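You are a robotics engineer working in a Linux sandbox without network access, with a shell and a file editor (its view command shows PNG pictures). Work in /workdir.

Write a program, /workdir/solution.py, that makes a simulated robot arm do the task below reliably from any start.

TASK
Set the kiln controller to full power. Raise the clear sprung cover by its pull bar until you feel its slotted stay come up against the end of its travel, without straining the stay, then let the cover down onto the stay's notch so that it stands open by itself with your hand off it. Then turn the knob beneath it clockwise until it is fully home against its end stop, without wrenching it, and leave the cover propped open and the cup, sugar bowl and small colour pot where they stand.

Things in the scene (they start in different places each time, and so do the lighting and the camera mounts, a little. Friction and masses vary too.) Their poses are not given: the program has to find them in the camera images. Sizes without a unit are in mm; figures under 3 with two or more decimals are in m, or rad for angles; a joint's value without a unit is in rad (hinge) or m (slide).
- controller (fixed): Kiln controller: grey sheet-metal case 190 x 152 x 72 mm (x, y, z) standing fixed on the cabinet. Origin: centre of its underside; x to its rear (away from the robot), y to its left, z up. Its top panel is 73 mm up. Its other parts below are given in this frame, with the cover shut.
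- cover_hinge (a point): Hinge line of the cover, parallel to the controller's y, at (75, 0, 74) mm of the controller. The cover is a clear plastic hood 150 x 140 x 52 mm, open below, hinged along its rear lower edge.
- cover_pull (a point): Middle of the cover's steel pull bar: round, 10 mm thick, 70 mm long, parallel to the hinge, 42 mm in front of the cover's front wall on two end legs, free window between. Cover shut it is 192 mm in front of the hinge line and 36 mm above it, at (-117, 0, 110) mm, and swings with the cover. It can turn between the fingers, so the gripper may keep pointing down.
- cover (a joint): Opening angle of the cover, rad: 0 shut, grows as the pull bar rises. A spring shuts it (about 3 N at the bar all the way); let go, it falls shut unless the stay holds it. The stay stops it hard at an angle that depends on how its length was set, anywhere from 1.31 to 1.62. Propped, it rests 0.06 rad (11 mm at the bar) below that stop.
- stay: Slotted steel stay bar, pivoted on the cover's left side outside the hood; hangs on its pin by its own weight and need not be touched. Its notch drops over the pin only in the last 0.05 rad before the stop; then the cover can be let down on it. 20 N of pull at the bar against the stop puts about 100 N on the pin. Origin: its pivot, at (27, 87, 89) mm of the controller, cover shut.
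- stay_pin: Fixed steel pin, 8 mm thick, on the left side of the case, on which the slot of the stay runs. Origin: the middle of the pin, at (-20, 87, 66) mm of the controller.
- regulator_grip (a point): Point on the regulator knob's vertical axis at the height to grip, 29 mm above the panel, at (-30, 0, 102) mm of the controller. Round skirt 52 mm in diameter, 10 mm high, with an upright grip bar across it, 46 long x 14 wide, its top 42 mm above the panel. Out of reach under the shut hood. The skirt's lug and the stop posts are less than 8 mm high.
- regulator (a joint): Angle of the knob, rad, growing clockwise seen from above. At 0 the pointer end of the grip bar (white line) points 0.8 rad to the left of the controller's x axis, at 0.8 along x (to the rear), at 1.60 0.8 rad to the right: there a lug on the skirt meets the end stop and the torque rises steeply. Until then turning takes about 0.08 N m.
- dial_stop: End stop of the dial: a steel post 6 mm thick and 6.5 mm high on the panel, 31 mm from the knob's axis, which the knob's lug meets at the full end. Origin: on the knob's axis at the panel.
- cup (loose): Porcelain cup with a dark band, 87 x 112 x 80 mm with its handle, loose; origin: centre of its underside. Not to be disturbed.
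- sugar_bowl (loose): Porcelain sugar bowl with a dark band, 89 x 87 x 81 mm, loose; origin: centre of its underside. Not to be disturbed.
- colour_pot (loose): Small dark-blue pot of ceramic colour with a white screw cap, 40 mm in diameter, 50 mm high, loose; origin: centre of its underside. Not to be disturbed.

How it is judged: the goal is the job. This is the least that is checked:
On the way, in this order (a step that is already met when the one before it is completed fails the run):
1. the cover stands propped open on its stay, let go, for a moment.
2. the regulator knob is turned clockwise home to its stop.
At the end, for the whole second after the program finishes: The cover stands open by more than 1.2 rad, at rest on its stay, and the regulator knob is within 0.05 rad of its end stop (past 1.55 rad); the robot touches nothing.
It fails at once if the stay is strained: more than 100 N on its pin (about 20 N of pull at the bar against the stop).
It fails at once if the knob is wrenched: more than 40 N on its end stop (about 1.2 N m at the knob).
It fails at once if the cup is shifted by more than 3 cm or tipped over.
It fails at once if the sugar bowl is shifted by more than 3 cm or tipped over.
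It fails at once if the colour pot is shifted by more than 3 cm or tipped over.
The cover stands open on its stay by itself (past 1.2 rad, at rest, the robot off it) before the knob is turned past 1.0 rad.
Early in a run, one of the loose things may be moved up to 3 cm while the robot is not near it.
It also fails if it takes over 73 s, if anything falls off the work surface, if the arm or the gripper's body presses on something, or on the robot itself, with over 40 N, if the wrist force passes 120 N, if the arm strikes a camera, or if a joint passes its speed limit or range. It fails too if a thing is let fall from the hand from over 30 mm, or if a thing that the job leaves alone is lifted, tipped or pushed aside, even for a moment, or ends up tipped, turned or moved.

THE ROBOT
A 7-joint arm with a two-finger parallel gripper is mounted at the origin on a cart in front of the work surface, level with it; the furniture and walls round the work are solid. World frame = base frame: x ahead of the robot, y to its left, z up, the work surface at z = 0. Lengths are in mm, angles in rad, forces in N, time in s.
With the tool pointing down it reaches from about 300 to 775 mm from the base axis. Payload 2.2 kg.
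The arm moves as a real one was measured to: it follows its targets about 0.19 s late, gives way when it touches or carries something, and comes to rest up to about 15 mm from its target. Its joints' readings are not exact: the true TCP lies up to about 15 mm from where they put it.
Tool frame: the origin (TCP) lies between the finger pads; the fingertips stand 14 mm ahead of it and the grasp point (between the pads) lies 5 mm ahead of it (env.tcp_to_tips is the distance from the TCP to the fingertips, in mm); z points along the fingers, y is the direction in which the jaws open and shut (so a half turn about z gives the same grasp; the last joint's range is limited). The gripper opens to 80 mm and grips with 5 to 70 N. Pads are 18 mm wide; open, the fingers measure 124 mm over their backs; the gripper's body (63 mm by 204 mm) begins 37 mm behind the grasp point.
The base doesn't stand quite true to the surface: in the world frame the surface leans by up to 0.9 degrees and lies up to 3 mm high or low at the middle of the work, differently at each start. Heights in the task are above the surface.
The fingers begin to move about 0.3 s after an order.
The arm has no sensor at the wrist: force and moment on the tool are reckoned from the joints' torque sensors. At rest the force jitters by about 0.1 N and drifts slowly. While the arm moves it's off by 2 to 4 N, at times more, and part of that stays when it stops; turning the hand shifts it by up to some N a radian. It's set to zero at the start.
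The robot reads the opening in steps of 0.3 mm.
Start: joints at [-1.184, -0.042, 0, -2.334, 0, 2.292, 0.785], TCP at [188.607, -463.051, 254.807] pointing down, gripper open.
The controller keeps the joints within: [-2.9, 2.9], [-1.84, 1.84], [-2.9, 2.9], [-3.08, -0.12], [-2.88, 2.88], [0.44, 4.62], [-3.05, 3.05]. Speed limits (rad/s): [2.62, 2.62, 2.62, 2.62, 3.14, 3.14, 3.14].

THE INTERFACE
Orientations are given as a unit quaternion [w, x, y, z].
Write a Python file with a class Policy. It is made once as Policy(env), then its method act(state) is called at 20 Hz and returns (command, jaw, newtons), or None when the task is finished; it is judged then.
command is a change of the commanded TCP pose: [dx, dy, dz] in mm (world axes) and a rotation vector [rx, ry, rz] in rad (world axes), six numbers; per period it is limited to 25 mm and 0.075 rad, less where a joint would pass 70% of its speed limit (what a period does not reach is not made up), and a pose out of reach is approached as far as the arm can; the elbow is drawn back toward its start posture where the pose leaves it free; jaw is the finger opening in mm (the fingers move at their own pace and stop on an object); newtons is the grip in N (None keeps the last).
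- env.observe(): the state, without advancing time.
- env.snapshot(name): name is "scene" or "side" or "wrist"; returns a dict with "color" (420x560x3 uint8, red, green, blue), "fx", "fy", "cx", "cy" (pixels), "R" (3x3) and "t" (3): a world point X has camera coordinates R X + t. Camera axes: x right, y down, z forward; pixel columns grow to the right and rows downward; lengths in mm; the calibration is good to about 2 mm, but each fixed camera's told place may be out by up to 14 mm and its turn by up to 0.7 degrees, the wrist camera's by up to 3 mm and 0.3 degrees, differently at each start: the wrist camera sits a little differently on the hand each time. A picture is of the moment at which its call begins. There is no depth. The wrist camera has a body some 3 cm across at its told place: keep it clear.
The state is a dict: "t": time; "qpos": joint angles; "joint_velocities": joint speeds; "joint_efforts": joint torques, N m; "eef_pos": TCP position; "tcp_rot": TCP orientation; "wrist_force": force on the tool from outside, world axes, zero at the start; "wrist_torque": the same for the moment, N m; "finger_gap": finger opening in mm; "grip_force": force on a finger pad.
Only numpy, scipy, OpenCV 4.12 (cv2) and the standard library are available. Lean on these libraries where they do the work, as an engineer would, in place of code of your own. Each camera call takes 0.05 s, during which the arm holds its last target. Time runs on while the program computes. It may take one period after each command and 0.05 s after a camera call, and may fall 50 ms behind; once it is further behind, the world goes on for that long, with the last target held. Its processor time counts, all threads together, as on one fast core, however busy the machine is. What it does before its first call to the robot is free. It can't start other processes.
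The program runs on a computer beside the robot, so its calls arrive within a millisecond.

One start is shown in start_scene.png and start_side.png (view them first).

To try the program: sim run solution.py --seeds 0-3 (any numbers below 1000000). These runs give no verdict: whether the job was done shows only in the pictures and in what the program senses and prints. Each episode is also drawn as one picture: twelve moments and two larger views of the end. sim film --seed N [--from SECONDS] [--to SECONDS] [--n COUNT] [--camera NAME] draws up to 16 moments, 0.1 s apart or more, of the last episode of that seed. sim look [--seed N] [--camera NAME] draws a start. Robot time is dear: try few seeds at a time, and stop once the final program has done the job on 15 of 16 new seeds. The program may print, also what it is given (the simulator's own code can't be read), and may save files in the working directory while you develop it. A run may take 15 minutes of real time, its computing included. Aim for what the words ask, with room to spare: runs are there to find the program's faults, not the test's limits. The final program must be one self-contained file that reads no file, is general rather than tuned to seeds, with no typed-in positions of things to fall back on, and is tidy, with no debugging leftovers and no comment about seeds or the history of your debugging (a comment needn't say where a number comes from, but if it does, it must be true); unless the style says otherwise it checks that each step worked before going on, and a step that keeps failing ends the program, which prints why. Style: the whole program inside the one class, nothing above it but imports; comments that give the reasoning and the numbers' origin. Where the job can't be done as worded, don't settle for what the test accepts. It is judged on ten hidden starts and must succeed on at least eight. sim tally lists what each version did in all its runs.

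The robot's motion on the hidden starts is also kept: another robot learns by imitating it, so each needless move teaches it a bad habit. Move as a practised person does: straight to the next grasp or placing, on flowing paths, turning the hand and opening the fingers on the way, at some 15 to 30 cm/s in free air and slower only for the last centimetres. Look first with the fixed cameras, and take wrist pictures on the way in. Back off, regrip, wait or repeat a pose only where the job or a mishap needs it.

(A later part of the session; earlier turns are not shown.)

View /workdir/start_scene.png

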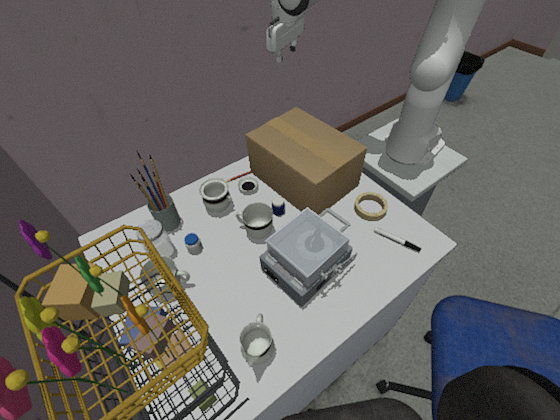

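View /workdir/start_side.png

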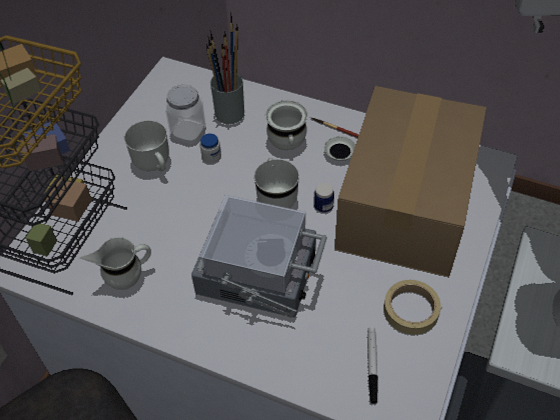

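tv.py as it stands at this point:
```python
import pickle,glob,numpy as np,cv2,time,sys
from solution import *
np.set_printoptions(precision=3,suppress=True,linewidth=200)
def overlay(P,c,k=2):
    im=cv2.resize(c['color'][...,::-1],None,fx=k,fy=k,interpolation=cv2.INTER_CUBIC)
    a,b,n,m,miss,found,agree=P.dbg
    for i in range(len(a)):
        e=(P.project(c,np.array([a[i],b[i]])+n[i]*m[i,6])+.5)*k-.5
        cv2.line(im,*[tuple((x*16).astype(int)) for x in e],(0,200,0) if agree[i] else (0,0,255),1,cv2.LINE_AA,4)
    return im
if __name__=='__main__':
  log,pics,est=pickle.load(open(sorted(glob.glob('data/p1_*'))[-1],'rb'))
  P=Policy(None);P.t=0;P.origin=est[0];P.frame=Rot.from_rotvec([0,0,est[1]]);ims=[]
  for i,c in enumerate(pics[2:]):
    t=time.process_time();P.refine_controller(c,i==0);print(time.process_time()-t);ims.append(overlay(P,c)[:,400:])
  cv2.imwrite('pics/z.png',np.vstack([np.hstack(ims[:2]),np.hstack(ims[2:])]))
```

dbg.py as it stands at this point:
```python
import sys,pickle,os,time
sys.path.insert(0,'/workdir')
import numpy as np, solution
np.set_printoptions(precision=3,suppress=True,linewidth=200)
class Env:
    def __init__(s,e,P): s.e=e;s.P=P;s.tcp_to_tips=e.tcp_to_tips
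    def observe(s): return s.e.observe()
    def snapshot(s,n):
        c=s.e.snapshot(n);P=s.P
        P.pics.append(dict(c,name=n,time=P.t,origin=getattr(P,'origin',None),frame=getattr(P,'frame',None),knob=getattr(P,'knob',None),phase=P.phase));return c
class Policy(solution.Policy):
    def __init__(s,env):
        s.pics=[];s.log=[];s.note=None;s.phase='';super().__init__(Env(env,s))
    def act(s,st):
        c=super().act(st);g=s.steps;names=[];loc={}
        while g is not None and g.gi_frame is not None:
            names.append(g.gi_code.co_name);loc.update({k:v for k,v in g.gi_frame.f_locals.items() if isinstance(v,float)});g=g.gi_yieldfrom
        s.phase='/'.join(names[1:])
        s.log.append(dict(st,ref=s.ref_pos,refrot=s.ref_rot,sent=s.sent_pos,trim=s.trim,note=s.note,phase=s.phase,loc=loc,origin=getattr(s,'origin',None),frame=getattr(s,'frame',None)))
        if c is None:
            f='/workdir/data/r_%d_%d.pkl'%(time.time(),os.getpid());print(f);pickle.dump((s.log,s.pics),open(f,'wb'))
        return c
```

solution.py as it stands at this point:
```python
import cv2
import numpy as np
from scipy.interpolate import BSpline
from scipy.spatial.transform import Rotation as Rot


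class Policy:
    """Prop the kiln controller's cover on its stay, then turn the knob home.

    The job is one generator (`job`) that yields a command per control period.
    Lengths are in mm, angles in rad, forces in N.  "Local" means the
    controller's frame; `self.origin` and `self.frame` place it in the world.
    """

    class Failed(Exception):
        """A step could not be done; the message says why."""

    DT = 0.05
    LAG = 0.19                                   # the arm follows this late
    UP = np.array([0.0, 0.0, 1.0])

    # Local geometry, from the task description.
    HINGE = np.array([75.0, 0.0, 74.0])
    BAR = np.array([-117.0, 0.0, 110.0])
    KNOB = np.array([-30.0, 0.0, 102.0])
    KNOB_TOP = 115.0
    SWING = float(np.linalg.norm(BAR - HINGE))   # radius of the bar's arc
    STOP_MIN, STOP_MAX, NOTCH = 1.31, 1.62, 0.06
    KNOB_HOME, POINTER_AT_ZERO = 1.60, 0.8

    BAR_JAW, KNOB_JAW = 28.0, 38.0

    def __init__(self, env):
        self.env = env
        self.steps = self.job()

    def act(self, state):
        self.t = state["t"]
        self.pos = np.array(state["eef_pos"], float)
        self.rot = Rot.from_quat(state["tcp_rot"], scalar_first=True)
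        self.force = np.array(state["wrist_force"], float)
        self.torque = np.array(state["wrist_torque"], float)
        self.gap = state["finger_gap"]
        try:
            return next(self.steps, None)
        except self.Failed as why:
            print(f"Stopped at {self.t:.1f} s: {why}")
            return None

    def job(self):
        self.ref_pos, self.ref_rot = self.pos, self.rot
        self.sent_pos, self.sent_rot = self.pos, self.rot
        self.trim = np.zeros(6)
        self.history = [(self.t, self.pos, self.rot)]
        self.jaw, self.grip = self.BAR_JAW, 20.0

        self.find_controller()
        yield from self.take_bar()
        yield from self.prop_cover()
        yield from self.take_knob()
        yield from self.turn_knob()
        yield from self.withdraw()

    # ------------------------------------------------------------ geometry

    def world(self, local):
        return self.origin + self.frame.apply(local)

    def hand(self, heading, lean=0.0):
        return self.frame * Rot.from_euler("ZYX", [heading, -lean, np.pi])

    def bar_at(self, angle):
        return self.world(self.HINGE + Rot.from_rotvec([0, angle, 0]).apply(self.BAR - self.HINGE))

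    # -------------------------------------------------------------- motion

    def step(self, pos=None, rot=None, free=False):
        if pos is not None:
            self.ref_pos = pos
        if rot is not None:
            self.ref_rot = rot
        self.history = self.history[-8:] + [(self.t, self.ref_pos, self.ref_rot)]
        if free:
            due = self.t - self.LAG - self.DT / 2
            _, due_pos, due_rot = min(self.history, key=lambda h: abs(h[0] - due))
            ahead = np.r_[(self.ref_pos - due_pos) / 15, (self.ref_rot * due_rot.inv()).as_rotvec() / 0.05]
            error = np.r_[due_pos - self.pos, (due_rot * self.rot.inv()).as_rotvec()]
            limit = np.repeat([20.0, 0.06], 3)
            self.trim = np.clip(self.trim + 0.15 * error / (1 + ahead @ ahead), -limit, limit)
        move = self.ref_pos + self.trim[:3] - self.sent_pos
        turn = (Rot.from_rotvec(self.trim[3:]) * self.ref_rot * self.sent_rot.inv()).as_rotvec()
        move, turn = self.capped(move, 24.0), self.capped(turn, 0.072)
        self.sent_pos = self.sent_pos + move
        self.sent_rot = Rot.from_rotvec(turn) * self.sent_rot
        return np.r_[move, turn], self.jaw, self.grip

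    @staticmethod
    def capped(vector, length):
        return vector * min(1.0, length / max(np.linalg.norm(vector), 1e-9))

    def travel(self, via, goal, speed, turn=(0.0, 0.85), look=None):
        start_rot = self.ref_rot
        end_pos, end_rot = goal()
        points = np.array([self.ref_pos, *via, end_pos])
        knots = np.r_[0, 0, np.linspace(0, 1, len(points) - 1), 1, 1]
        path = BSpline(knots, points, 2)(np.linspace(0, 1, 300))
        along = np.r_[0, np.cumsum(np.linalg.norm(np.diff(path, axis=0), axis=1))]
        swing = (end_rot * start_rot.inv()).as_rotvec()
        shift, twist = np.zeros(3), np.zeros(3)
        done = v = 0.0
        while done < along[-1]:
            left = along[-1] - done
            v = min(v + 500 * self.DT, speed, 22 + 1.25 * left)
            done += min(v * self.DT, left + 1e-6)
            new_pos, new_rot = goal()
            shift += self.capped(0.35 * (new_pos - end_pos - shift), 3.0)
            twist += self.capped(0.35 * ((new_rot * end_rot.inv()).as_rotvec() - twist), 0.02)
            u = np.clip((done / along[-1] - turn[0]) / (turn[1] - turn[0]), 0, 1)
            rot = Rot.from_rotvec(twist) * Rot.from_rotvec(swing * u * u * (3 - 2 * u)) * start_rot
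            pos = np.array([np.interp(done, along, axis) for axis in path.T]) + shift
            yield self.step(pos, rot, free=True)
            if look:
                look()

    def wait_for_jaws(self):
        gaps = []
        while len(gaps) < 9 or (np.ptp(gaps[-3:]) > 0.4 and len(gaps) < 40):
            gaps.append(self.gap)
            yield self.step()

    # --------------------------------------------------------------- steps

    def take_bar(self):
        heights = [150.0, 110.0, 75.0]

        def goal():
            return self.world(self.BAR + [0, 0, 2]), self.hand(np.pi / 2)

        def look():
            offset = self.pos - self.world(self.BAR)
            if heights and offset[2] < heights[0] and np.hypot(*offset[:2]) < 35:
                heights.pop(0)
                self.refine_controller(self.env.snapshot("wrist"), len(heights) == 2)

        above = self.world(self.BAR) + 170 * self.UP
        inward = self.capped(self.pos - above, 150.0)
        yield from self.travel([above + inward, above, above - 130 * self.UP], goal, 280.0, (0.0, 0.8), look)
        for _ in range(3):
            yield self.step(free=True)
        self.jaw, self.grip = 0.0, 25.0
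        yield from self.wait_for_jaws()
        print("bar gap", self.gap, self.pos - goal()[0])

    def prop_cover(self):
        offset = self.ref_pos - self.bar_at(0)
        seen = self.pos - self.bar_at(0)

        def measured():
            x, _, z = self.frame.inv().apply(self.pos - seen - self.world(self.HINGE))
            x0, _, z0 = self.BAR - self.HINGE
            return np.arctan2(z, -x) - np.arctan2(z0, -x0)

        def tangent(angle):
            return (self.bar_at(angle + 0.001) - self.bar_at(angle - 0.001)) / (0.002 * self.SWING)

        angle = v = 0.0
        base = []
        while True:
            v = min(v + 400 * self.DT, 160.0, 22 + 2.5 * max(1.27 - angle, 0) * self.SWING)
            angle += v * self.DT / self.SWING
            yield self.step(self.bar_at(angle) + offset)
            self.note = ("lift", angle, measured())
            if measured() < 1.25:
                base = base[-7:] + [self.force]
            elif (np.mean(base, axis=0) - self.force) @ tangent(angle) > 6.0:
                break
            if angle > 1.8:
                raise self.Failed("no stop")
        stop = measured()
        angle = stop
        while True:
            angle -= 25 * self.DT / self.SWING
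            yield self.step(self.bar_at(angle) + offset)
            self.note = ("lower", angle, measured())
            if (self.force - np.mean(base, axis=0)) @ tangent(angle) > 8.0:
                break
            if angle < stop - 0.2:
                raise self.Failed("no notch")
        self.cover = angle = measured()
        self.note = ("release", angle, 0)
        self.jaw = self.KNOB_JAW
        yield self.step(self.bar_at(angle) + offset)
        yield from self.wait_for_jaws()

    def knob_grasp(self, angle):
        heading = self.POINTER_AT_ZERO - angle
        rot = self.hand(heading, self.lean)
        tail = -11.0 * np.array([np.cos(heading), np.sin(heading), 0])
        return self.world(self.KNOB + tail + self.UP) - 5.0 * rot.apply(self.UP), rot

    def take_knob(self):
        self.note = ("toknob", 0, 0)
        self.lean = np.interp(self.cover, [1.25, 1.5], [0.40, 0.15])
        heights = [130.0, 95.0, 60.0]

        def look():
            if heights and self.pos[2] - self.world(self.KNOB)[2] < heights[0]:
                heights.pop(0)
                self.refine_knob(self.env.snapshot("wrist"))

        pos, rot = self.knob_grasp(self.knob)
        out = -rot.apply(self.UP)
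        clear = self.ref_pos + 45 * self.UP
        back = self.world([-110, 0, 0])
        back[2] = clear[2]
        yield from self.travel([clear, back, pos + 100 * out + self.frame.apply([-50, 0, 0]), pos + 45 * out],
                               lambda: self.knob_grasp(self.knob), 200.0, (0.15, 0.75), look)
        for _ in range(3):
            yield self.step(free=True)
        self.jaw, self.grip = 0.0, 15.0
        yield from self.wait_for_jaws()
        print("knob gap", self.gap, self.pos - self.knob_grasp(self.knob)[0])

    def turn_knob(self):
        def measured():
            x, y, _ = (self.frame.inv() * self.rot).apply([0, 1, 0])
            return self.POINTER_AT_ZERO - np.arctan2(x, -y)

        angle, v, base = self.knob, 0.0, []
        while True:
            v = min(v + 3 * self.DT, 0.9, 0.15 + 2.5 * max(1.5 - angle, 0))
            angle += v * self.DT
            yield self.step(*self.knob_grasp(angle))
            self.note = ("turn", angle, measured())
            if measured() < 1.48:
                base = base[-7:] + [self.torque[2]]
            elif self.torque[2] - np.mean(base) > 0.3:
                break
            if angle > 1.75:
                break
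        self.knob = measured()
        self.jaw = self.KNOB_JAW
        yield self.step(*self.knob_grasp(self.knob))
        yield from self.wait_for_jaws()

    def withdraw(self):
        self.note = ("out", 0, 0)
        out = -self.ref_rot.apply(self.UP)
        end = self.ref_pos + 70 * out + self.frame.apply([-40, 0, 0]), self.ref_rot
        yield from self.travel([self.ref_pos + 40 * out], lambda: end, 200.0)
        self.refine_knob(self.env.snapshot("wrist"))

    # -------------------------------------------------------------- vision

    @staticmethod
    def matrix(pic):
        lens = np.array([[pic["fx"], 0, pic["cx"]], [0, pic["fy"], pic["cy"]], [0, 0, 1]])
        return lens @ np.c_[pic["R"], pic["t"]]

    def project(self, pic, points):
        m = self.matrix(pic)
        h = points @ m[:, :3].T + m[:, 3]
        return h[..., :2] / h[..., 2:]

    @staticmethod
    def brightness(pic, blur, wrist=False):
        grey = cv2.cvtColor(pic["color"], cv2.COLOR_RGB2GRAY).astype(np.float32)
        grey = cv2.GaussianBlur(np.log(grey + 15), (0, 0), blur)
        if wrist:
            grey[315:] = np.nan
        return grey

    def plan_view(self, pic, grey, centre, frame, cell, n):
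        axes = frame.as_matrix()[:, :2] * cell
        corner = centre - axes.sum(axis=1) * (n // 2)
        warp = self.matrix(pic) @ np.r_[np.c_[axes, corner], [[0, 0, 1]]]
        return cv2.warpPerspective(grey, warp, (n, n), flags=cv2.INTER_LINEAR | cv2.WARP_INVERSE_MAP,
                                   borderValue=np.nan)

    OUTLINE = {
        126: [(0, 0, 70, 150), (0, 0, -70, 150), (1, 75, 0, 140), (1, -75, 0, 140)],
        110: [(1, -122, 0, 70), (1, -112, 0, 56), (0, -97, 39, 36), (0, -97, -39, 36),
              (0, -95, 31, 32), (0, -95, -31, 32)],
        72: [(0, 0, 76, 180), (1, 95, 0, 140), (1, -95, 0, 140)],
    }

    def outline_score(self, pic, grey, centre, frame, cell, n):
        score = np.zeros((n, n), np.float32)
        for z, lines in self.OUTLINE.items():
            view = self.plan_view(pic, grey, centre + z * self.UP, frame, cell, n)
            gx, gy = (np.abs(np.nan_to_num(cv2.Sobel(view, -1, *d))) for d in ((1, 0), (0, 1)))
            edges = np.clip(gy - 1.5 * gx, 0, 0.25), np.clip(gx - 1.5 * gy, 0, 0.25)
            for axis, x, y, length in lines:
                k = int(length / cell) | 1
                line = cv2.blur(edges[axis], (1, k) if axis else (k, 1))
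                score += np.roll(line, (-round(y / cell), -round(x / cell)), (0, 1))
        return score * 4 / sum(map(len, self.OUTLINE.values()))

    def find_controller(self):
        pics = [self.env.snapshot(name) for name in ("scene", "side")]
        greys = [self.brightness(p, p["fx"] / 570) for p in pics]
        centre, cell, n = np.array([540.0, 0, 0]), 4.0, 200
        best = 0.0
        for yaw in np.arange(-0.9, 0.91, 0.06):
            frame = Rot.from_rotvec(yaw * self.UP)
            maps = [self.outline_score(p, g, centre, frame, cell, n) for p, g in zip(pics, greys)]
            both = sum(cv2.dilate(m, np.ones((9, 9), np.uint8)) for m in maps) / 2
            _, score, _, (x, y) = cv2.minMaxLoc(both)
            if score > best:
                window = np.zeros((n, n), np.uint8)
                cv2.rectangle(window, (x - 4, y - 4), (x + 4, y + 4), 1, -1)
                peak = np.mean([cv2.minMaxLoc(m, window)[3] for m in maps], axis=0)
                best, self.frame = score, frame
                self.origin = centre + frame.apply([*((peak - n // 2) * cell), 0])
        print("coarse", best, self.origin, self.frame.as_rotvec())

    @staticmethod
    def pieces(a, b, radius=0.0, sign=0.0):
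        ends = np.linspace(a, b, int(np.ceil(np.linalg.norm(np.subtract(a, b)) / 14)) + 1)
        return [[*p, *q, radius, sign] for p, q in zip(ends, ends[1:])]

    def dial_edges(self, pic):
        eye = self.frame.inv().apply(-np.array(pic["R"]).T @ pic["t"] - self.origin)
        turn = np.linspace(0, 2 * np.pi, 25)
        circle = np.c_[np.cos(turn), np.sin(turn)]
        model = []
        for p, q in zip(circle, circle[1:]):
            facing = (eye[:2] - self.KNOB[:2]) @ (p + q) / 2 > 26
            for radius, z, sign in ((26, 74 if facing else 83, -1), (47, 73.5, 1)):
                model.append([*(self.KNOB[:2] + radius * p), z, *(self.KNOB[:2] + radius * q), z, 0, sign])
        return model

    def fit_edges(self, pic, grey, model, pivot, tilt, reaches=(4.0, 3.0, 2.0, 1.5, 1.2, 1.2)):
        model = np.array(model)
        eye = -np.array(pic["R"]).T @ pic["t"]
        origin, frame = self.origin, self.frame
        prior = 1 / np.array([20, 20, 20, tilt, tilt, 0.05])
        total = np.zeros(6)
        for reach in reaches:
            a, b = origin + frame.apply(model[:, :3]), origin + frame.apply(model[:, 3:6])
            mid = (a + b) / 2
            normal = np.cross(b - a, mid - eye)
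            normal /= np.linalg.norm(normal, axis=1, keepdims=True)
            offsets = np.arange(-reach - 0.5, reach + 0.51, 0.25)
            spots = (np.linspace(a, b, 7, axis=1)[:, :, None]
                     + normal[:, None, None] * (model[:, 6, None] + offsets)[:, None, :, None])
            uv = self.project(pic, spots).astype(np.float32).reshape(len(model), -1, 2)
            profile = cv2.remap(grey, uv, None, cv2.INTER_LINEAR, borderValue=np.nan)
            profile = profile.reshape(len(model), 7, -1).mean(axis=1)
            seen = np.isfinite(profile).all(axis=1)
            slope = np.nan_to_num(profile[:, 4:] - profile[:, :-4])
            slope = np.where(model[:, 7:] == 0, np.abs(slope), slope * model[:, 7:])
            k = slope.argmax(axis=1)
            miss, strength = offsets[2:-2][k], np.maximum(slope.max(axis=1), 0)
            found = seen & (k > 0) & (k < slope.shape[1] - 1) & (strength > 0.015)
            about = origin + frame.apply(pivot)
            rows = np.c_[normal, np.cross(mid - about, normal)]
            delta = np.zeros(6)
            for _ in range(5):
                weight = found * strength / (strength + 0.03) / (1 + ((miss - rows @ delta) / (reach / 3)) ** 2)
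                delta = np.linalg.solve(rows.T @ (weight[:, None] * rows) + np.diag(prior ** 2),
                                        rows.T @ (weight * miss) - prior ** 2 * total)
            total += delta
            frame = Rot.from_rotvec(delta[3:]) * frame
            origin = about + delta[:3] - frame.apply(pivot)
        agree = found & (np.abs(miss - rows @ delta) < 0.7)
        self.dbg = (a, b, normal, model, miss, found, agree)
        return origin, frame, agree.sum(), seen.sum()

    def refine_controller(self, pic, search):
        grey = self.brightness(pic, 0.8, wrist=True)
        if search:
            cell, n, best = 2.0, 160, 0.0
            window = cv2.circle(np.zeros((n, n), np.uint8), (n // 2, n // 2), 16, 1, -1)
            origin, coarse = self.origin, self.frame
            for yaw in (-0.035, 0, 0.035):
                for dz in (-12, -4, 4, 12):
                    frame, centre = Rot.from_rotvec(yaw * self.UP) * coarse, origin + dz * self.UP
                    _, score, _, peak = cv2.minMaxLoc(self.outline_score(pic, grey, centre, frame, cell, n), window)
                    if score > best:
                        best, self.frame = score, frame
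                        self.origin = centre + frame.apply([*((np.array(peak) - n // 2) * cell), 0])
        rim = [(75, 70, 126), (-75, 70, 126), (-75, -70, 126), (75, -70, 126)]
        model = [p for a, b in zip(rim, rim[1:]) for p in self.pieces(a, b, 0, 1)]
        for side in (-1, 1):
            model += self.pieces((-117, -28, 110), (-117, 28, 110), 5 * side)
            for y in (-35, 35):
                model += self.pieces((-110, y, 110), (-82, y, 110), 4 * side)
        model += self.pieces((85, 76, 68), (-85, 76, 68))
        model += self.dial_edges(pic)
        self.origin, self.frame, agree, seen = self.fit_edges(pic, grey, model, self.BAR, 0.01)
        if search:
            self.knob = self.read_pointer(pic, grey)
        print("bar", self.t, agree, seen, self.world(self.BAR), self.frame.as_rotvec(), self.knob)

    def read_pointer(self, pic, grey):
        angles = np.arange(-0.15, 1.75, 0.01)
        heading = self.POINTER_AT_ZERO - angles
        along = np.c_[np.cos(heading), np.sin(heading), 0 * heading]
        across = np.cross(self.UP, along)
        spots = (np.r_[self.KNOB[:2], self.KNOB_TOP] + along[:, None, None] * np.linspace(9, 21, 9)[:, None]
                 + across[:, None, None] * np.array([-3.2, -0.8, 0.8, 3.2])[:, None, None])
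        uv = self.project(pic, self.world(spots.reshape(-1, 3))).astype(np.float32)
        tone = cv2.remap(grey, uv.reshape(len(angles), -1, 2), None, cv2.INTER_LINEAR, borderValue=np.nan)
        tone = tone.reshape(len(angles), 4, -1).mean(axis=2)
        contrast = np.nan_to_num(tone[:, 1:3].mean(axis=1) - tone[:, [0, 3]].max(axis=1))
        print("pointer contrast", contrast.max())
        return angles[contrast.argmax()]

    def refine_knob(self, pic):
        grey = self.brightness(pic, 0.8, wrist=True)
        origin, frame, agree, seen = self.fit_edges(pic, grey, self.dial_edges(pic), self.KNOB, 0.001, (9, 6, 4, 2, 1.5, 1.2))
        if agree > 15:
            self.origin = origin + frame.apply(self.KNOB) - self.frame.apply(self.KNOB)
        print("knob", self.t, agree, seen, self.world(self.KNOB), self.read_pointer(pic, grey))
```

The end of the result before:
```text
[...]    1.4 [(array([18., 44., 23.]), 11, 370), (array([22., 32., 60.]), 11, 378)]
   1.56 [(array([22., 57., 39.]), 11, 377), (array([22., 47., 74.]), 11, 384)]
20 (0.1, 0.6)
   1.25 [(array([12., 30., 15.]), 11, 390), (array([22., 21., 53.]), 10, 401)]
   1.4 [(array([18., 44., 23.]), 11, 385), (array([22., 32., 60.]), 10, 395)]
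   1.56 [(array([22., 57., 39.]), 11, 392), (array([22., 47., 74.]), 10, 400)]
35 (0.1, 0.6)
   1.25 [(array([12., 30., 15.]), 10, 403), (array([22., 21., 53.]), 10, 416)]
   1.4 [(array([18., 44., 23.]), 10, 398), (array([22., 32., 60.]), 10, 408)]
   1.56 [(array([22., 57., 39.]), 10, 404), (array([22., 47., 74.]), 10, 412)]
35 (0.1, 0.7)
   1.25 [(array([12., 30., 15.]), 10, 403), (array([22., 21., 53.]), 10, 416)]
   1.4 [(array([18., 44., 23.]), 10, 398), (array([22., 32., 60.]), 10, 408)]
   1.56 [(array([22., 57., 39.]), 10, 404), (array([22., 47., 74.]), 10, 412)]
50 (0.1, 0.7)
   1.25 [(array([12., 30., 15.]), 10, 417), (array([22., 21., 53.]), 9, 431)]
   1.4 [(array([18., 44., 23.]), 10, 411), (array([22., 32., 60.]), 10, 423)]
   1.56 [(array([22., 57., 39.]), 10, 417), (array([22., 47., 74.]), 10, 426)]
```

```bash
cd /workdir; cat > solution.py <<'E'
import cv2
import numpy as np
from scipy.interpolate import BSpline
from scipy.spatial.transform import Rotation as Rot


class Policy:
    """Prop the kiln controller's cover on its stay, then turn the knob home.

    The fixed cameras place the controller to a centimetre or two.  Wrist
    pictures taken on the way in then place the bar and the knob relative to
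    the hand, which cancels the error of the joint readings.  The stay's stop,
    its notch and the knob's stop are found by feel.

    The job is one generator that yields a command each period.  Units are mm,
    rad, N and s.  "Local" is the controller's frame, which `self.origin` and
    `self.frame` place in the world.
    """

    class Failed(Exception):
        """A step did not work; the message says why."""

    DT, LAG = 0.05, 0.19                          # control period; the arm's delay
    TRIES = 3
    UP = np.array([0.0, 0.0, 1.0])
    DOWN = Rot.from_rotvec([np.pi, 0, 0])         # tool pointing down, heading 0

    # Local geometry, from the task description.
    HINGE = np.array([75.0, 0.0, 74.0])
    BAR = np.array([-117.0, 0.0, 110.0])
    KNOB = np.array([-30.0, 0.0, 102.0])
    SWING = float(np.linalg.norm(BAR - HINGE))    # radius of the bar's arc
    STOP_MIN, STOP_MAX, NOTCH = 1.31, 1.62, 0.06
    KNOB_HOME, POINTER_AT_ZERO, KNOB_TOP = 1.60, 0.8, 115.0

    # Opened 28 mm, a pad passes the bar by 9 mm and the 22 mm thick finger
    # passes the hood, 42 mm from the bar, by 6.  The knob has room for more.
    BAR_JAW, KNOB_JAW = 28.0, 38.0

    # Level edges of the shut hood, the pull bar and the case, by height:
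    # (runs along y?, middle x, middle y, length).
    OUTLINE = {
        126: [(0, 0, 70, 150), (0, 0, -70, 150), (1, 75, 0, 140), (1, -75, 0, 140)],
        110: [(1, -122, 0, 70), (1, -112, 0, 56), (0, -97, 39, 36), (0, -97, -39, 36),
              (0, -95, 31, 32), (0, -95, -31, 32)],
        72: [(0, 0, 76, 180), (1, 95, 0, 140), (1, -95, 0, 140)],
    }

    def __init__(self, env):
        self.env = env
        self.steps = self.job()

    def act(self, state):
        self.t = state["t"]
        self.pos = np.array(state["eef_pos"], float)
        self.rot = Rot.from_quat(state["tcp_rot"], scalar_first=True)
        self.force = np.array(state["wrist_force"], float)
        self.torque = np.array(state["wrist_torque"], float)
        self.gap = state["finger_gap"]
        try:
            return next(self.steps, None)
        except self.Failed as why:
            print(f"Giving up at {self.t:.1f} s: {why}")
            return None

    # ------------------------------------------------------------- the job

    def job(self):
        self.ref_pos = self.sent_pos = self.pos
        self.ref_rot = self.sent_rot = self.rot
        self.trim, self.history = np.zeros(6), []
        self.jaw, self.grip = self.BAR_JAW, 25.0

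        self.calibrate_wrist_camera()
        self.find_controller()
        yield from self.attempt(self.take_bar)
        yield from self.prop_cover()
        yield from self.attempt(self.set_knob)
        print(f"Done at {self.t:.1f} s: cover propped at {self.cover:.2f} rad, "
              f"knob seen at {self.knob:.2f} rad")

    def attempt(self, action):
        """Run `action`; after a mishap let go, back off and run it again."""
        for tries_left in reversed(range(self.TRIES)):
            try:
                return (yield from action())
            except self.Failed as why:
                yield from self.release(self.jaw_for_approach)
                yield from self.withdraw(max(250.0 - self.local(self.pos)[2], 10.0))
                if not tries_left:
                    raise
                print(f"Trying again at {self.t:.1f} s: {why}")

    def take_bar(self):
        """Come down on the pull bar from above and grip it across its middle."""
        self.jaw = self.jaw_for_approach = self.BAR_JAW
        heights, fixes = [150.0, 110.0, 75.0], []

        def goal():
            # The bar goes 3 mm deeper than the pads' middle, as the load pulls
            # it toward the tips.  Heading +pi/2 keeps joint 7 near mid-range.
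            return self.world(self.BAR + 2 * self.UP), self.hand(np.pi / 2)

        def look():
            offset = self.pos - self.world(self.BAR)
            if not heights or offset[2] > heights[0] or np.hypot(*offset[:2]) > 35:
                return False
            heights.pop(0)
            fixes.append(self.see_bar(search=not any(fixes)))
            if not heights and not any(fixes):
                raise self.Failed("the wrist camera does not find the pull bar")
            return True

        # The transit stays at the start's height, well above the clutter.
        above = self.world(self.BAR) + 170 * self.UP
        via = [above + self.capped(self.pos - above, 150.0), above, above - 130 * self.UP]
        yield from self.travel(via, goal, 280.0, (0.0, 0.82), look)
        yield from self.close_on("pull bar", 10.0, 25.0)

    def prop_cover(self):
        """Raise the cover to the stay's stop, let it down on the notch, let go."""
        self.hold = self.pos - self.bar_at(0.0)
        self.unloaded = self.force
        for _ in range(self.TRIES):
            stop = yield from self.raise_to_stop()
            if (yield from self.lower_to_notch(stop)):
                self.cover = self.cover_angle()
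                yield from self.release(self.KNOB_JAW)
                return
        # Not propped: hand the cover back down rather than let it slam.
        for angle in np.linspace(self.cover_angle(), 0.0, 60):
            yield self.step(*self.bar_grasp(angle))
        yield from self.release(self.BAR_JAW)
        yield from self.withdraw(60.0)
        raise self.Failed("the stay's notch does not take the cover")

    def raise_to_stop(self):
        """Swing the bar up until the stop is felt; return the angle there."""
        creep = 35.0                # the arm yields 0.5 N/mm: under 1 N more a period
        angle, speed, felt = self.cover_angle(), 0.0, []
        while angle < self.STOP_MAX + 0.3:
            to_go = max(self.STOP_MIN - 0.03 - angle, 0.0) * self.SWING
            speed = min(speed + 450 * self.DT, 170.0, creep + 2.5 * to_go)
            angle += speed * self.DT / self.SWING
            yield self.step(*self.bar_grasp(angle))
            now, load = self.feel_cover(felt)
            # The force reading wanders by some N, so a small rise over the last
            # half second counts only if the hand stalls too.  The plain limit
            # keeps the pull below the 20 N that strains the stay.
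            if (self.unloaded - self.force) @ self.tangent(now) > 14.0:
                return now
            if now > self.STOP_MIN - 0.12 and len(felt) > 14:
                rise = np.median([f for _, f in felt[-14:-4]]) - load
                if rise > 6.0 or (rise > 3.0 and self.bar_speed(felt) < 0.6 * creep):
                    return now
        raise self.Failed("the stay's stop was not felt")

    def lower_to_notch(self, stop):
        """Let the cover down; True if the notch is felt to bear it."""
        creep = 30.0
        angle = stop - 8.0 / self.SWING       # unwinds the pull on the stop at once
        felt = []
        while angle > stop - 0.35:
            angle -= creep * self.DT / self.SWING
            yield self.step(*self.bar_grasp(angle))
            now, load = self.feel_cover(felt)
            if now < stop - self.NOTCH - 0.07:
                break
            # On the notch the hand stalls and the spring's 3 N leaves it.
            sliding = [f for a, f in felt if 0.012 < stop - a < self.NOTCH - 0.01]
            if (sliding and stop - now > self.NOTCH - 0.02 and load - np.median(sliding) > 3.0
                    and -self.bar_speed(felt) < 0.6 * creep):
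                return True
        return False

    def feel_cover(self, felt):
        """Append and return (cover angle, force on the hand toward open)."""
        if self.gap < 5.0:
            raise self.Failed("the pull bar slipped out of the fingers")
        angle = self.cover_angle()
        # A force at the bar also shows in the moment, on a lever measured as
        # 0.2 m along the tool, and with less noise; the two are averaged.
        from_moment = np.cross(self.torque, self.rot.apply(self.UP)) / 0.2
        felt.append((angle, (self.force + from_moment) / 2 @ self.frame.apply([1, 0, 0])))
        return felt[-1]

    def bar_speed(self, felt):
        return (felt[-1][0] - felt[-4:][0][0]) * self.SWING / (3 * self.DT)

    def set_knob(self):
        """Grip the knob, turn it home, let go and check it by eye."""
        yield from self.take_knob()
        yield from self.turn_knob()
        yield from self.release(self.KNOB_JAW)
        yield from self.withdraw(70.0)
        if self.see_knob() and self.knob < self.KNOB_HOME - 0.06:
            raise self.Failed(f"the knob stands at {self.knob:.2f} rad, short of its stop")

    def take_knob(self):
        """Rise off the bar, arc back and come down along the tool's axis."""
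        self.jaw = self.jaw_for_approach = self.KNOB_JAW
        # The 204 mm body swings toward the hood's side walls at both ends of
        # the turn.  Leaning it back keeps some 10 mm clear of even the lowest
        # propped cover; it leans no more than needed, since lean brings the
        # wrist toward its stretched, singular posture.
        self.lean = np.interp(self.cover, [1.25, 1.5], [0.38, 0.15])
        heights, fixes = [140.0, 95.0, 60.0], []

        def look():
            if not heights or self.local(self.pos)[2] - self.KNOB[2] > heights[0]:
                return False
            heights.pop(0)
            fixes.append(self.see_knob())
            if not heights and not any(fixes):
                raise self.Failed("the knob is not in plain view; the cover may be shut")
            return True

        pos, rot = self.knob_grasp(self.knob)
        out = -rot.apply(self.UP)
        clear = self.ref_pos - 55 * self.ref_rot.apply(self.UP)
        top = pos + out * (clear[2] - pos[2]) / out[2] + self.frame.apply([-10, 0, 0])
        yield from self.travel([clear, top, pos + 90 * out], lambda: self.knob_grasp(self.knob),
                               220.0, (0.1, 0.68), look)
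        yield from self.close_on("knob", 14.0, 15.0)

    def turn_knob(self):
        """Turn clockwise, slowly at the end, until the stop is felt."""
        # With 40 N the jaws give way near half the 1.2 N m that wrenches the knob.
        self.grip = 40.0
        angle, rate, torques, gap = self.knob, 0.0, [], self.gap
        while angle < self.KNOB_HOME + 0.4:
            rate = min(rate + 3.0 * self.DT, 0.9, 0.2 + 2.5 * max(self.KNOB_HOME - 0.05 - angle, 0.0))
            angle += rate * self.DT
            yield self.step(*self.knob_grasp(angle))
            x, y, _ = (self.frame.inv() * self.rot).apply([0, 1, 0])
            self.knob = self.POINTER_AT_ZERO - np.arctan2(x, -y)
            torques.append(-self.torque @ self.rot.apply(self.UP))
            # The hand's heading gives the knob's angle to a few hundredths, so
            # only resistance near home is the stop: a steep rise in torque, or
            # the grip bar prising the jaws apart.
            if self.knob > self.KNOB_HOME - 0.03 and len(torques) > 3:
                rise = np.mean(torques[-2:]) - np.median(torques[-16:-3])
                if rise > 0.2 or self.gap > gap + 0.8:
                    return
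            if self.knob > self.KNOB_HOME + 0.12:
                break
        raise self.Failed("the knob's stop was not felt")

    # ------------------------------------------------------------ geometry

    def world(self, local):
        return self.origin + self.frame.apply(local)

    def local(self, world):
        return self.frame.inv().apply(world - self.origin)

    def hand(self, heading, lean=0.0, lean_heading=0.0):
        """Tool down at a local heading, its top leant away from `lean_heading`."""
        axis = np.array([np.sin(lean_heading), -np.cos(lean_heading), 0.0])
        return self.frame * Rot.from_rotvec(lean * axis) * Rot.from_rotvec(heading * self.UP) * self.DOWN

    def bar_at(self, angle):
        return self.world(self.HINGE + Rot.from_rotvec([0, angle, 0]).apply(self.BAR - self.HINGE))

    def tangent(self, angle):
        return (self.bar_at(angle + 0.01) - self.bar_at(angle - 0.01)) / (0.02 * self.SWING)

    def bar_grasp(self, angle):
        # Leaning 0.2 rad brings the wrist 40 mm back from the edge of reach.  The
        # lean is complete before the stop, as turning shifts the force reading.
        lean = np.interp(angle, [0.2, 1.0], [0.0, 0.2])
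        return self.bar_at(angle) + self.hold, self.hand(np.pi / 2, lean)

    def cover_angle(self):
        """The cover's angle while the hand holds its bar."""
        x, _, z = self.local(self.pos - self.hold) - self.HINGE
        shut_x, _, shut_z = self.BAR - self.HINGE
        return np.arctan2(z, -x) - np.arctan2(shut_z, -shut_x)

    def knob_grasp(self, angle):
        # The hand leans in the plane of the grip bar, so the pads lie flat on
        # it.  Gripping 11 mm toward its tail gains clearance from the cover and
        # leaves the 18 mm pads on the 46 mm bar.  The TCP is 5 mm behind them.
        heading = self.POINTER_AT_ZERO - angle
        rot = self.hand(heading, self.lean, heading)
        spot = self.KNOB + [-11 * np.cos(heading), -11 * np.sin(heading), 2.0]
        return self.world(spot) - 5 * rot.apply(self.UP), rot

    @staticmethod
    def capped(vector, length):
        return vector * min(1.0, length / max(np.linalg.norm(vector), 1e-9))

    # -------------------------------------------------------------- motion

    def step(self, pos=None, rot=None, free=False):
        """The command that moves the reference pose to (pos, rot).

        The arm rests some mm off its target, so in free air a trim integrates
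        its distance from the reference of one delay ago, mostly at low speed.
        In contact the trim is held, lest it wind up against the load.
        """
        if pos is not None:
            self.ref_pos, self.ref_rot = pos, rot
        self.history = self.history[-8:] + [(self.t, self.ref_pos, self.ref_rot)]
        if free:
            due = self.t - self.LAG - self.DT / 2
            _, due_pos, due_rot = min(self.history, key=lambda h: abs(h[0] - due))
            lead = np.r_[(self.ref_pos - due_pos) / 15, (self.ref_rot * due_rot.inv()).as_rotvec() / 0.05]
            error = np.r_[due_pos - self.pos, (due_rot * self.rot.inv()).as_rotvec()]
            limit = np.repeat([20.0, 0.06], 3)
            self.trim = np.clip(self.trim + 0.15 * error / (1 + lead @ lead), -limit, limit)
        move = self.capped(self.ref_pos + self.trim[:3] - self.sent_pos, 24.5)
        target = Rot.from_rotvec(self.trim[3:]) * self.ref_rot
        turn = self.capped((target * self.sent_rot.inv()).as_rotvec(), 0.074)
        self.sent_pos = self.sent_pos + move
        self.sent_rot = Rot.from_rotvec(turn) * self.sent_rot
        return np.r_[move, turn], self.jaw, self.grip

    def travel(self, via, goal, top_speed, turn=(0.0, 1.0), look=None, end_speed=28.0):
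        """Follow a spline that rounds the `via` corners and ends at `goal()`.

        The hand turns during the share `turn` of the way.  `look()` may take a
        picture (it then returns True) and so move the goal; the path follows.
        """
        def pose(pos, rot):
            # Heading first: a turn of over pi must not go the other way round.
            return np.r_[pos, (rot * self.DOWN).as_euler("ZYX")]

        start, end = pose(self.ref_pos, self.ref_rot), pose(*goal())
        corners = np.array([start[:3], *via, end[:3]])
        knots = np.r_[0, 0, np.linspace(0, 1, len(corners) - 1), 1, 1]
        path = BSpline(knots, corners, 2)(np.linspace(0, 1, 300))
        along = np.r_[0, np.cumsum(np.linalg.norm(np.diff(path, axis=0), axis=1))]
        length, swing = along[-1], end[3:] - start[3:]
        # The eased turn peaks at 1.5 times its mean rate; the limit is 1.5 rad/s.
        top_speed = min(top_speed, length * (turn[1] - turn[0]) / max(np.linalg.norm(swing), 0.01))

        done, speed, period, shift, forces = 0.0, 0.0, self.DT, np.zeros(6), []
        while done < length:
            behind = pose(*goal()) - end - shift
            shift += np.r_[self.capped(0.35 * behind[:3], 4.0), self.capped(0.35 * behind[3:], 0.05)]
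            speed = min(speed + 550 * self.DT, top_speed, end_speed + 1.7 * (length - done))
            if length - done < 40 and (np.linalg.norm(behind[:3]) > 5 or np.linalg.norm(behind[3:]) > 0.1):
                speed = 0.0                       # line up before the fingers go in
            done = min(done + speed * period, length)
            u = np.clip((done / length - turn[0]) / (turn[1] - turn[0]), 0, 1)
            angles = start[3:] + swing * u * u * (3 - 2 * u) + shift[3:]
            pos = np.array([np.interp(done, along, axis) for axis in path.T]) + shift[:3]
            yield self.step(pos, Rot.from_euler("ZYX", angles) * self.DOWN, free=True)
            forces = forces[-10:] + [self.force]
            if look and len(forces) > 10 and np.linalg.norm(forces[-1] - forces[0]) > 15.0:
                raise self.Failed("the hand bumped into something")
            # A picture costs a period, which the next step makes up.
            period = self.DT * (2 if look and look() else 1)

    def close_on(self, name, width, grip):
        """Shut the jaws (the arm settles during their delay) and check the grasp."""
        self.jaw, self.grip = 0.0, grip
        gaps = [self.gap]
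        while len(gaps) < 30 and (gaps[0] - gaps[-1] < 3 or np.ptp(gaps[-2:]) > 0.5):
            yield self.step(free=gaps[0] - gaps[-1] < 3)
            gaps.append(self.gap)
        if abs(self.gap - width) > 3.0 or np.linalg.norm(self.pos - self.ref_pos) > 8.0:
            raise self.Failed(f"the grasp missed the {name} (jaws at {self.gap:.0f} mm)")

    def release(self, jaw):
        """Stop pressing, and open the jaws until they are well off the thing."""
        self.jaw, pos, rot = jaw, self.pos, self.rot
        for _ in range(30):
            yield self.step(pos, rot)
            if self.gap > jaw - 12:
                return
        raise self.Failed("the jaws do not open")

    def withdraw(self, distance):
        """Back straight out along the tool's axis."""
        out, rot = -distance * self.ref_rot.apply(self.UP), self.ref_rot
        end = self.ref_pos + out
        yield from self.travel([end - out / 2], lambda: (end, rot), 200.0, end_speed=70.0)

    # -------------------------------------------------------------- vision

    @staticmethod
    def matrix(pic):
        lens = np.array([[pic["fx"], 0, pic["cx"]], [0, pic["fy"], pic["cy"]], [0, 0, 1]])
        return lens @ np.c_[pic["R"], pic["t"]]

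    @staticmethod
    def eye(pic):
        return -np.array(pic["R"]).T @ pic["t"]

    @staticmethod
    def tone(pic, blur):
        """Log brightness, in which an edge is as strong in shadow as in light."""
        grey = cv2.cvtColor(pic["color"], cv2.COLOR_RGB2GRAY).astype(np.float32)
        return cv2.GaussianBlur(np.log(grey + 15), (0, 0), blur)

    def sample(self, pic, tone, points):
        """The tone where world points (any shape x 3) show; NaN out of view."""
        m = self.matrix(pic)
        h = points.reshape(len(points), -1, 3) @ m[:, :3].T + m[:, 3]
        uv = (h[..., :2] / h[..., 2:]).astype(np.float32)
        return cv2.remap(tone, uv, None, cv2.INTER_LINEAR, borderValue=np.nan).reshape(points.shape[:-1])

    def calibrate_wrist_camera(self):
        """Find the mount's sideways error (up to 3 mm) from the black pads' inner edges."""
        pic = self.env.snapshot("wrist")
        tone, offsets = self.tone(pic, 0.8), np.arange(-5, 5.01, 0.1)
        found = []
        for side in (-1, 1):
            spots = [[(x, side * self.gap / 2 + y, self.env.tcp_to_tips) for x in range(-8, -1)]
                     for y in offsets]
            spots = self.pos + self.rot.apply(np.reshape(spots, (-1, 3)))
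            profile = self.sample(pic, tone, spots.reshape(len(offsets), -1, 3)).mean(axis=1)
            found.append(offsets[np.argmin(side * np.gradient(profile))])
        error = np.mean(found) if np.ptp(found) < 4.0 else 0.0
        self.mount = np.array(pic["R"]) @ self.rot.apply([0, error, 0])

    def wrist_picture(self):
        pic = dict(self.env.snapshot("wrist"))
        pic["t"] = pic["t"] + self.mount
        tone = self.tone(pic, 0.8)
        tone[305:] = np.nan                       # the fingers fill the rows below
        return pic, tone

    def outline_score(self, pic, tone, centre, frame, cell, n):
        """How well OUTLINE fits (0 to 1) at each cell of an n x n grid about `centre`."""
        axes = frame.as_matrix()[:, :2] * cell
        score = np.zeros((n, n), np.float32)
        for z, lines in self.OUTLINE.items():
            # In a plan view at its own height each edge is a row or a column.
            corner = centre + z * self.UP - axes.sum(axis=1) * (n // 2)
            warp = self.matrix(pic) @ np.r_[np.c_[axes, corner], [[0, 0, 1]]]
            plan = cv2.warpPerspective(tone, warp, (n, n), borderValue=np.nan,
                                       flags=cv2.INTER_LINEAR | cv2.WARP_INVERSE_MAP)
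            gx, gy = (np.abs(np.nan_to_num(cv2.Sobel(plan, -1, *d))) for d in ((1, 0), (0, 1)))
            # Clipping makes the hood's faint edges count as much as strong ones.
            edges = np.clip(4 * (gy - 1.5 * gx), 0, 1), np.clip(4 * (gx - 1.5 * gy), 0, 1)
            for along_y, x, y, length in lines:
                k = int(length / cell) | 1
                line = cv2.blur(edges[along_y], (1, k) if along_y else (k, 1))
                score += np.roll(line, (-round(y / cell), -round(x / cell)), (0, 1))
        return score / sum(map(len, self.OUTLINE.values()))

    def find_controller(self):
        """Search the arm's reach for the outline, in both fixed cameras at once."""
        centre, cell, n = np.array([(300 + 775) / 2, 0, 0]), 4.0, 200
        slack = np.ones((9, 9), np.uint8)         # 16 mm each way: the cameras' errors
        for _ in range(self.TRIES):
            pics = [self.env.snapshot(name) for name in ("scene", "side")]
            tones = [self.tone(pic, pic["fx"] / 570) for pic in pics]
            best = 0.0
            for yaw in np.arange(-0.9, 0.91, 0.06):
                frame = Rot.from_rotvec(yaw * self.UP)
                maps = [self.outline_score(*view, centre, frame, cell, n) for view in zip(pics, tones)]
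                _, score, _, (x, y) = cv2.minMaxLoc(sum(cv2.dilate(m, slack) for m in maps) / 2)
                if score > best:
                    near = cv2.rectangle(np.zeros((n, n), np.uint8), (x - 4, y - 4), (x + 4, y + 4), 1, -1)
                    peak = np.mean([cv2.minMaxLoc(m, near)[3] for m in maps], axis=0)
                    best, self.frame = score, frame
                    self.origin = centre + frame.apply([*((peak - n // 2) * cell), 0])
            if best > 0.55:                       # the controller scores about 0.75, clutter 0.5
                self.knob, self.knob_contrast = self.KNOB_HOME / 2, 0.0
                return
        raise self.Failed("the fixed cameras do not find the controller")

    def see_bar(self, search):
        """Refine the shut controller's pose from a wrist picture; True if it fits."""
        pic, tone = self.wrist_picture()
        origin, frame = self.origin, self.frame
        if search:
            # The fixed cameras' and the joints' errors add up to some 30 mm.
            cell, n, best = 2.0, 160, 0.0
            near = cv2.circle(np.zeros((n, n), np.uint8), (n // 2, n // 2), 17, 1, -1)
            for yaw in (-0.035, 0.0, 0.035):
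                for dz in (-14, -7, 0, 7, 14):
                    turned, centre = Rot.from_rotvec(yaw * self.UP) * self.frame, self.origin + dz * self.UP
                    _, score, _, peak = cv2.minMaxLoc(self.outline_score(pic, tone, centre, turned, cell, n), near)
                    if score > best:
                        best, frame = score, turned
                        origin = centre + turned.apply([*((np.array(peak) - n // 2) * cell), 0])

        # The hood's top has a bright rim; the legs measure 8 mm in the pictures.
        rim = [(75, 70, 126), (-75, 70, 126), (-75, -70, 126), (75, -70, 126)]
        model = [piece for a, b in zip(rim, rim[1:]) for piece in self.pieces(a, b, sign=1)]
        for side in (-1, 1):
            model += self.pieces((-117, -28, 110), (-117, 28, 110), 5 * side)
            for y in (-35, 35):
                model += self.pieces((-110, y, 110), (-82, y, 110), 4 * side)
        model += self.pieces((85, 76, 68), (-85, 76, 68)) + self.dial_edges(pic)
        if not self.fit_edges(pic, tone, model, origin, frame, self.BAR, (0.01, 0.01, 0.05), 5.0):
            return False
        # The pointer shows faintly through the hood: enough to plan the next grasp.
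        angle, contrast = self.read_pointer(pic, tone)
        if contrast > self.knob_contrast:
            self.knob, self.knob_contrast = angle, contrast
        return True

    def see_knob(self):
        """Refine the knob's place and angle; True if it is in plain view."""
        pic, tone = self.wrist_picture()
        if not self.fit_edges(pic, tone, self.dial_edges(pic), self.origin, self.frame,
                              self.KNOB, (1e-4,) * 3, 12.0):
            return False
        angle, contrast = self.read_pointer(pic, tone)
        if contrast < 0.3:                        # about 0.8 bare, 0.1 through the hood
            return False
        self.knob = angle
        return True

    @staticmethod
    def pieces(a, b, radius=0.0, sign=0):
        """Cut the edge a-b into short rows (start, end, radius, sign).

        `radius` picks one outline of a rod.  `sign` is 1 if the edge is brighter
        on its left as seen in the picture, -1 if darker, 0 if it may be either.
        """
        ends = np.linspace(a, b, int(np.ceil(np.linalg.norm(np.subtract(a, b)) / 14)) + 1)
        return [[*p, *q, radius, sign] for p, q in zip(ends, ends[1:])]

    def dial_edges(self, pic):
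        """The black skirt, and the pale dial round it (47 mm radius in the pictures)."""
        axis = self.KNOB[:2]
        toward_eye = self.local(self.eye(pic))[:2] - axis
        turn = np.linspace(0, 2 * np.pi, 25)
        circle = np.c_[np.cos(turn), np.sin(turn)]
        model = []
        for p, q in zip(circle, circle[1:]):
            # The skirt's outline is its foot on the camera's side, else its top.
            skirt_z = 74 if toward_eye @ (p + q) / 2 > 26 else 83
            for radius, z, sign in ((26, skirt_z, -1), (47, 73.5, 1)):
                model.append([*(axis + radius * p), z, *(axis + radius * q), z, 0, sign])
        return model

    def fit_edges(self, pic, tone, model, origin, frame, pivot, sigmas, reach):
        """Fit the pose to the picture's edges; keep it and return True if they agree.

        Each piece seeks the strongest edge across it, within a reach (mm) that
        shrinks.  Robust least squares then shifts the pose and turns it about
        `pivot`, by about `sigmas` at most.
        """
        model = np.array(model)
        prior, total = np.array([20.0, 20.0, 20.0, *sigmas]) ** -2, np.zeros(6)
        for reach in (*np.geomspace(reach, 1.25, 5), 1.25):
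            a, b = origin + frame.apply(model[:, :3]), origin + frame.apply(model[:, 3:6])
            middle, about = (a + b) / 2, origin + frame.apply(pivot)
            normal = np.cross(b - a, middle - self.eye(pic))
            normal /= np.linalg.norm(normal, axis=1, keepdims=True)
            offsets = np.arange(-reach - 0.5, reach + 0.51, 0.25)
            across = normal[:, None] * (model[:, 6, None] + offsets)[..., None]
            spots = np.linspace(a, b, 7, axis=1)[:, :, None] + across[:, None]
            profile = self.sample(pic, tone, spots).mean(axis=1)
            seen = np.isfinite(profile).all(axis=1)
            slope = np.nan_to_num(profile[:, 4:] - profile[:, :-4])
            slope = np.where(model[:, 7:] == 0, np.abs(slope), slope * model[:, 7:])
            peak, strength = slope.argmax(axis=1), np.maximum(slope.max(axis=1), 0)
            found = seen & (peak > 0) & (peak < slope.shape[1] - 1) & (strength > 0.015)
            miss, rows = offsets[2:-2][peak], np.c_[normal, np.cross(middle - about, normal)]
            delta = np.zeros(6)
            for _ in range(5):
                weight = found * strength / (strength + 0.03) / (1 + (3 * (miss - rows @ delta) / reach) ** 2)
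                delta = np.linalg.solve(rows.T @ (weight[:, None] * rows) + np.diag(prior),
                                        rows.T @ (weight * miss) - prior * total)
            total += delta
            frame = Rot.from_rotvec(delta[3:]) * frame
            origin = about + delta[:3] - frame.apply(pivot)
        agree = np.sum(found & (np.abs(miss - rows @ delta) < 0.7))
        if agree < max(18, 0.45 * seen.sum()):
            return False
        self.origin, self.frame = origin, frame
        return True

    def read_pointer(self, pic, tone):
        """The knob's angle from the white line on its grip bar, and the line's contrast."""
        angles = np.arange(-0.15, 1.8, 0.01)
        heading = self.POINTER_AT_ZERO - angles
        along = np.c_[np.cos(heading), np.sin(heading), 0 * heading][:, None, None]
        # In the pictures the line is 3 mm wide, 7 to 23 mm from the axis.  It may
        # lie 1.5 mm to one side, so that its direction decides, not its place.
        spots = (np.r_[self.KNOB[:2], self.KNOB_TOP] + along * np.linspace(8.5, 21.5, 12)[:, None]
                 + np.cross(self.UP, along) * np.arange(-4, 4.01, 0.25)[:, None, None])
        profile = self.sample(pic, tone, self.world(spots.reshape(-1, 3)).reshape(spots.shape)).mean(axis=2)
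        inside = (profile[:, 6:-14] + profile[:, 14:-6]) / 2         # 1 mm each side of its middle
        outside = np.maximum(profile[:, 2:-18], profile[:, 18:-2])   # 2 mm each side
        contrast = np.nan_to_num(inside - outside).max(axis=1)
        return angles[contrast.argmax()], contrast.max()
E
python3 - <<'E'
s=open('dbg.py').read()
s=s.replace("    def act(s,st):",'''    def fit_edges(s,*a):
        L={}
        def tr(f,e,x):
            if e=='return' and f.f_code.co_name=='fit_edges':L.update(f.f_locals)
        sys.setprofile(tr);r=solution.Policy.fit_edges(s,*a);sys.setprofile(None)
        print(' fit %.2f'%s.t,r,L['agree'],L['seen'].sum(),s.world(a[5]).round(1),s.frame.as_rotvec(),end='' if r else '\\n');return r
    def read_pointer(s,*a):
        r=super().read_pointer(*a);print(' ptr %.2f %.2f'%r);return r
    def find_controller(s):
        super().find_controller();print(' mount',s.mount[0].round(1),'coarse',s.world(s.BAR).round(),s.frame.as_rotvec()[2].round(2))
    def raise_to_stop(s):
        r=yield from super().raise_to_stop();print(' stop %.2f s %.3f'%(s.t,r));return r
    def lower_to_notch(s,x):
        r=yield from super().lower_to_notch(x);print(' notch %.2f s'%s.t,r,'drop %.3f'%(x-s.cover_angle()));return r
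    def turn_knob(s):
        yield from super().turn_knob();print(' home %.2f s %.3f gap %.1f'%(s.t,s.knob,s.gap))
    def close_on(s,*a):
        yield from super().close_on(*a);print(' grip %.2f s gap %.1f'%(s.t,s.gap),s.rot.inv().apply(s.pos-s.ref_pos).round(1))
    def act(s,st):''')
open('dbg.py','w').write(s)
E
cat > tv.py <<'E'
import pickle,glob,numpy as np,cv2,time,sys
from dbg import *
from scipy.spatial.transform import Rotation as Rot
class E:
    tcp_to_tips=13.6
    def snapshot(s,n): return s.d[n]
e=E()
for f in sorted(glob.glob('data/s0_*')):
    e.d=pickle.load(open(f,'rb'));P=Policy(e);st=e.d['state'];P.t=0;P.pos=st['eef_pos'];P.rot=Rot.from_quat(st['tcp_rot'],scalar_first=True);P.gap=st['finger_gap']
    L={}
    def tr(f,ev,x):
        if ev=='return' and f.f_code.co_name in('find_controller','calibrate_wrist_camera'):L.update(f.f_locals)
    sys.setprofile(tr);P.calibrate_wrist_camera();P.find_controller();sys.setprofile(None);print(L['best'],np.array(L['found']))
    if '_1_' in f:m=P.mount
P.mount=m
log,pics=pickle.load(open(sorted(glob.glob('data/r_*'))[0],'rb'))
for i,c in enumerate(pics[2:]):
    e.d={'wrist':c}
    if i==0:P.origin,P.frame=c['origin'],c['frame']
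    P.see_bar(i==0) if i<3 else P.see_knob()
E
OMP_NUM_THREADS=1 python3 tv.py
```

```text
 mount 0.0 coarse [463. 160. 110.] -0.12
0.7498327493667603 [-0.1  0.2]
 mount -3.0 coarse [475. 158. 110.] 0.24
0.70537269115448 [-3. -3.]
 mount -0.8 coarse [450. 131. 110.] 0.06
0.7290282249450684 [-1.1 -0.5]
 mount -0.7 coarse [462. 167. 110.] -0.06
0.7270299196243286 [-0.4 -1.1]
 mount -0.3 coarse [485. 172. 110.] -0.0
0.7560375332832336 [-0.  -0.6]
 mount -1.0 coarse [484. 163. 110.] -0.06
0.7448221445083618 [-0.2 -1.8]
 mount -0.0 coarse [475. 146. 110.] -0.0
0.8053390979766846 [-0.7  0.7]
 mount -1.8 coarse [468. 195. 110.] -0.06
0.7700720429420471 [-1.9 -1.8]
 fit 0.00 True 55 85 [483.  153.1 116.8] [-0.006 -0.007  0.165] ptr 0.27 0.05
 fit 0.00 True 55 79 [482.3 153.8 117.4] [-0.007 -0.008  0.17 ] ptr 0.32 0.05
 fit 0.00 True 39 63 [481.7 154.8 116. ] [-0.008 -0.01   0.169] ptr 1.11 0.01
 fit 0.00 True 37 48 [567.  170.  107.3] [-0.008 -0.01   0.169] ptr 0.28 0.61
 fit 0.00 True 36 48 [566.4 171.  107.4] [-0.008 -0.01   0.169] ptr 0.31 0.68
 fit 0.00 True 35 48 [565.5 171.4 107. ] [-0.008 -0.01   0.169] ptr 0.30 0.69
 fit 0.00 True 36 48 [566.1 175.9 108.1] [-0.008 -0.01   0.169] ptr 1.60 0.76
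```

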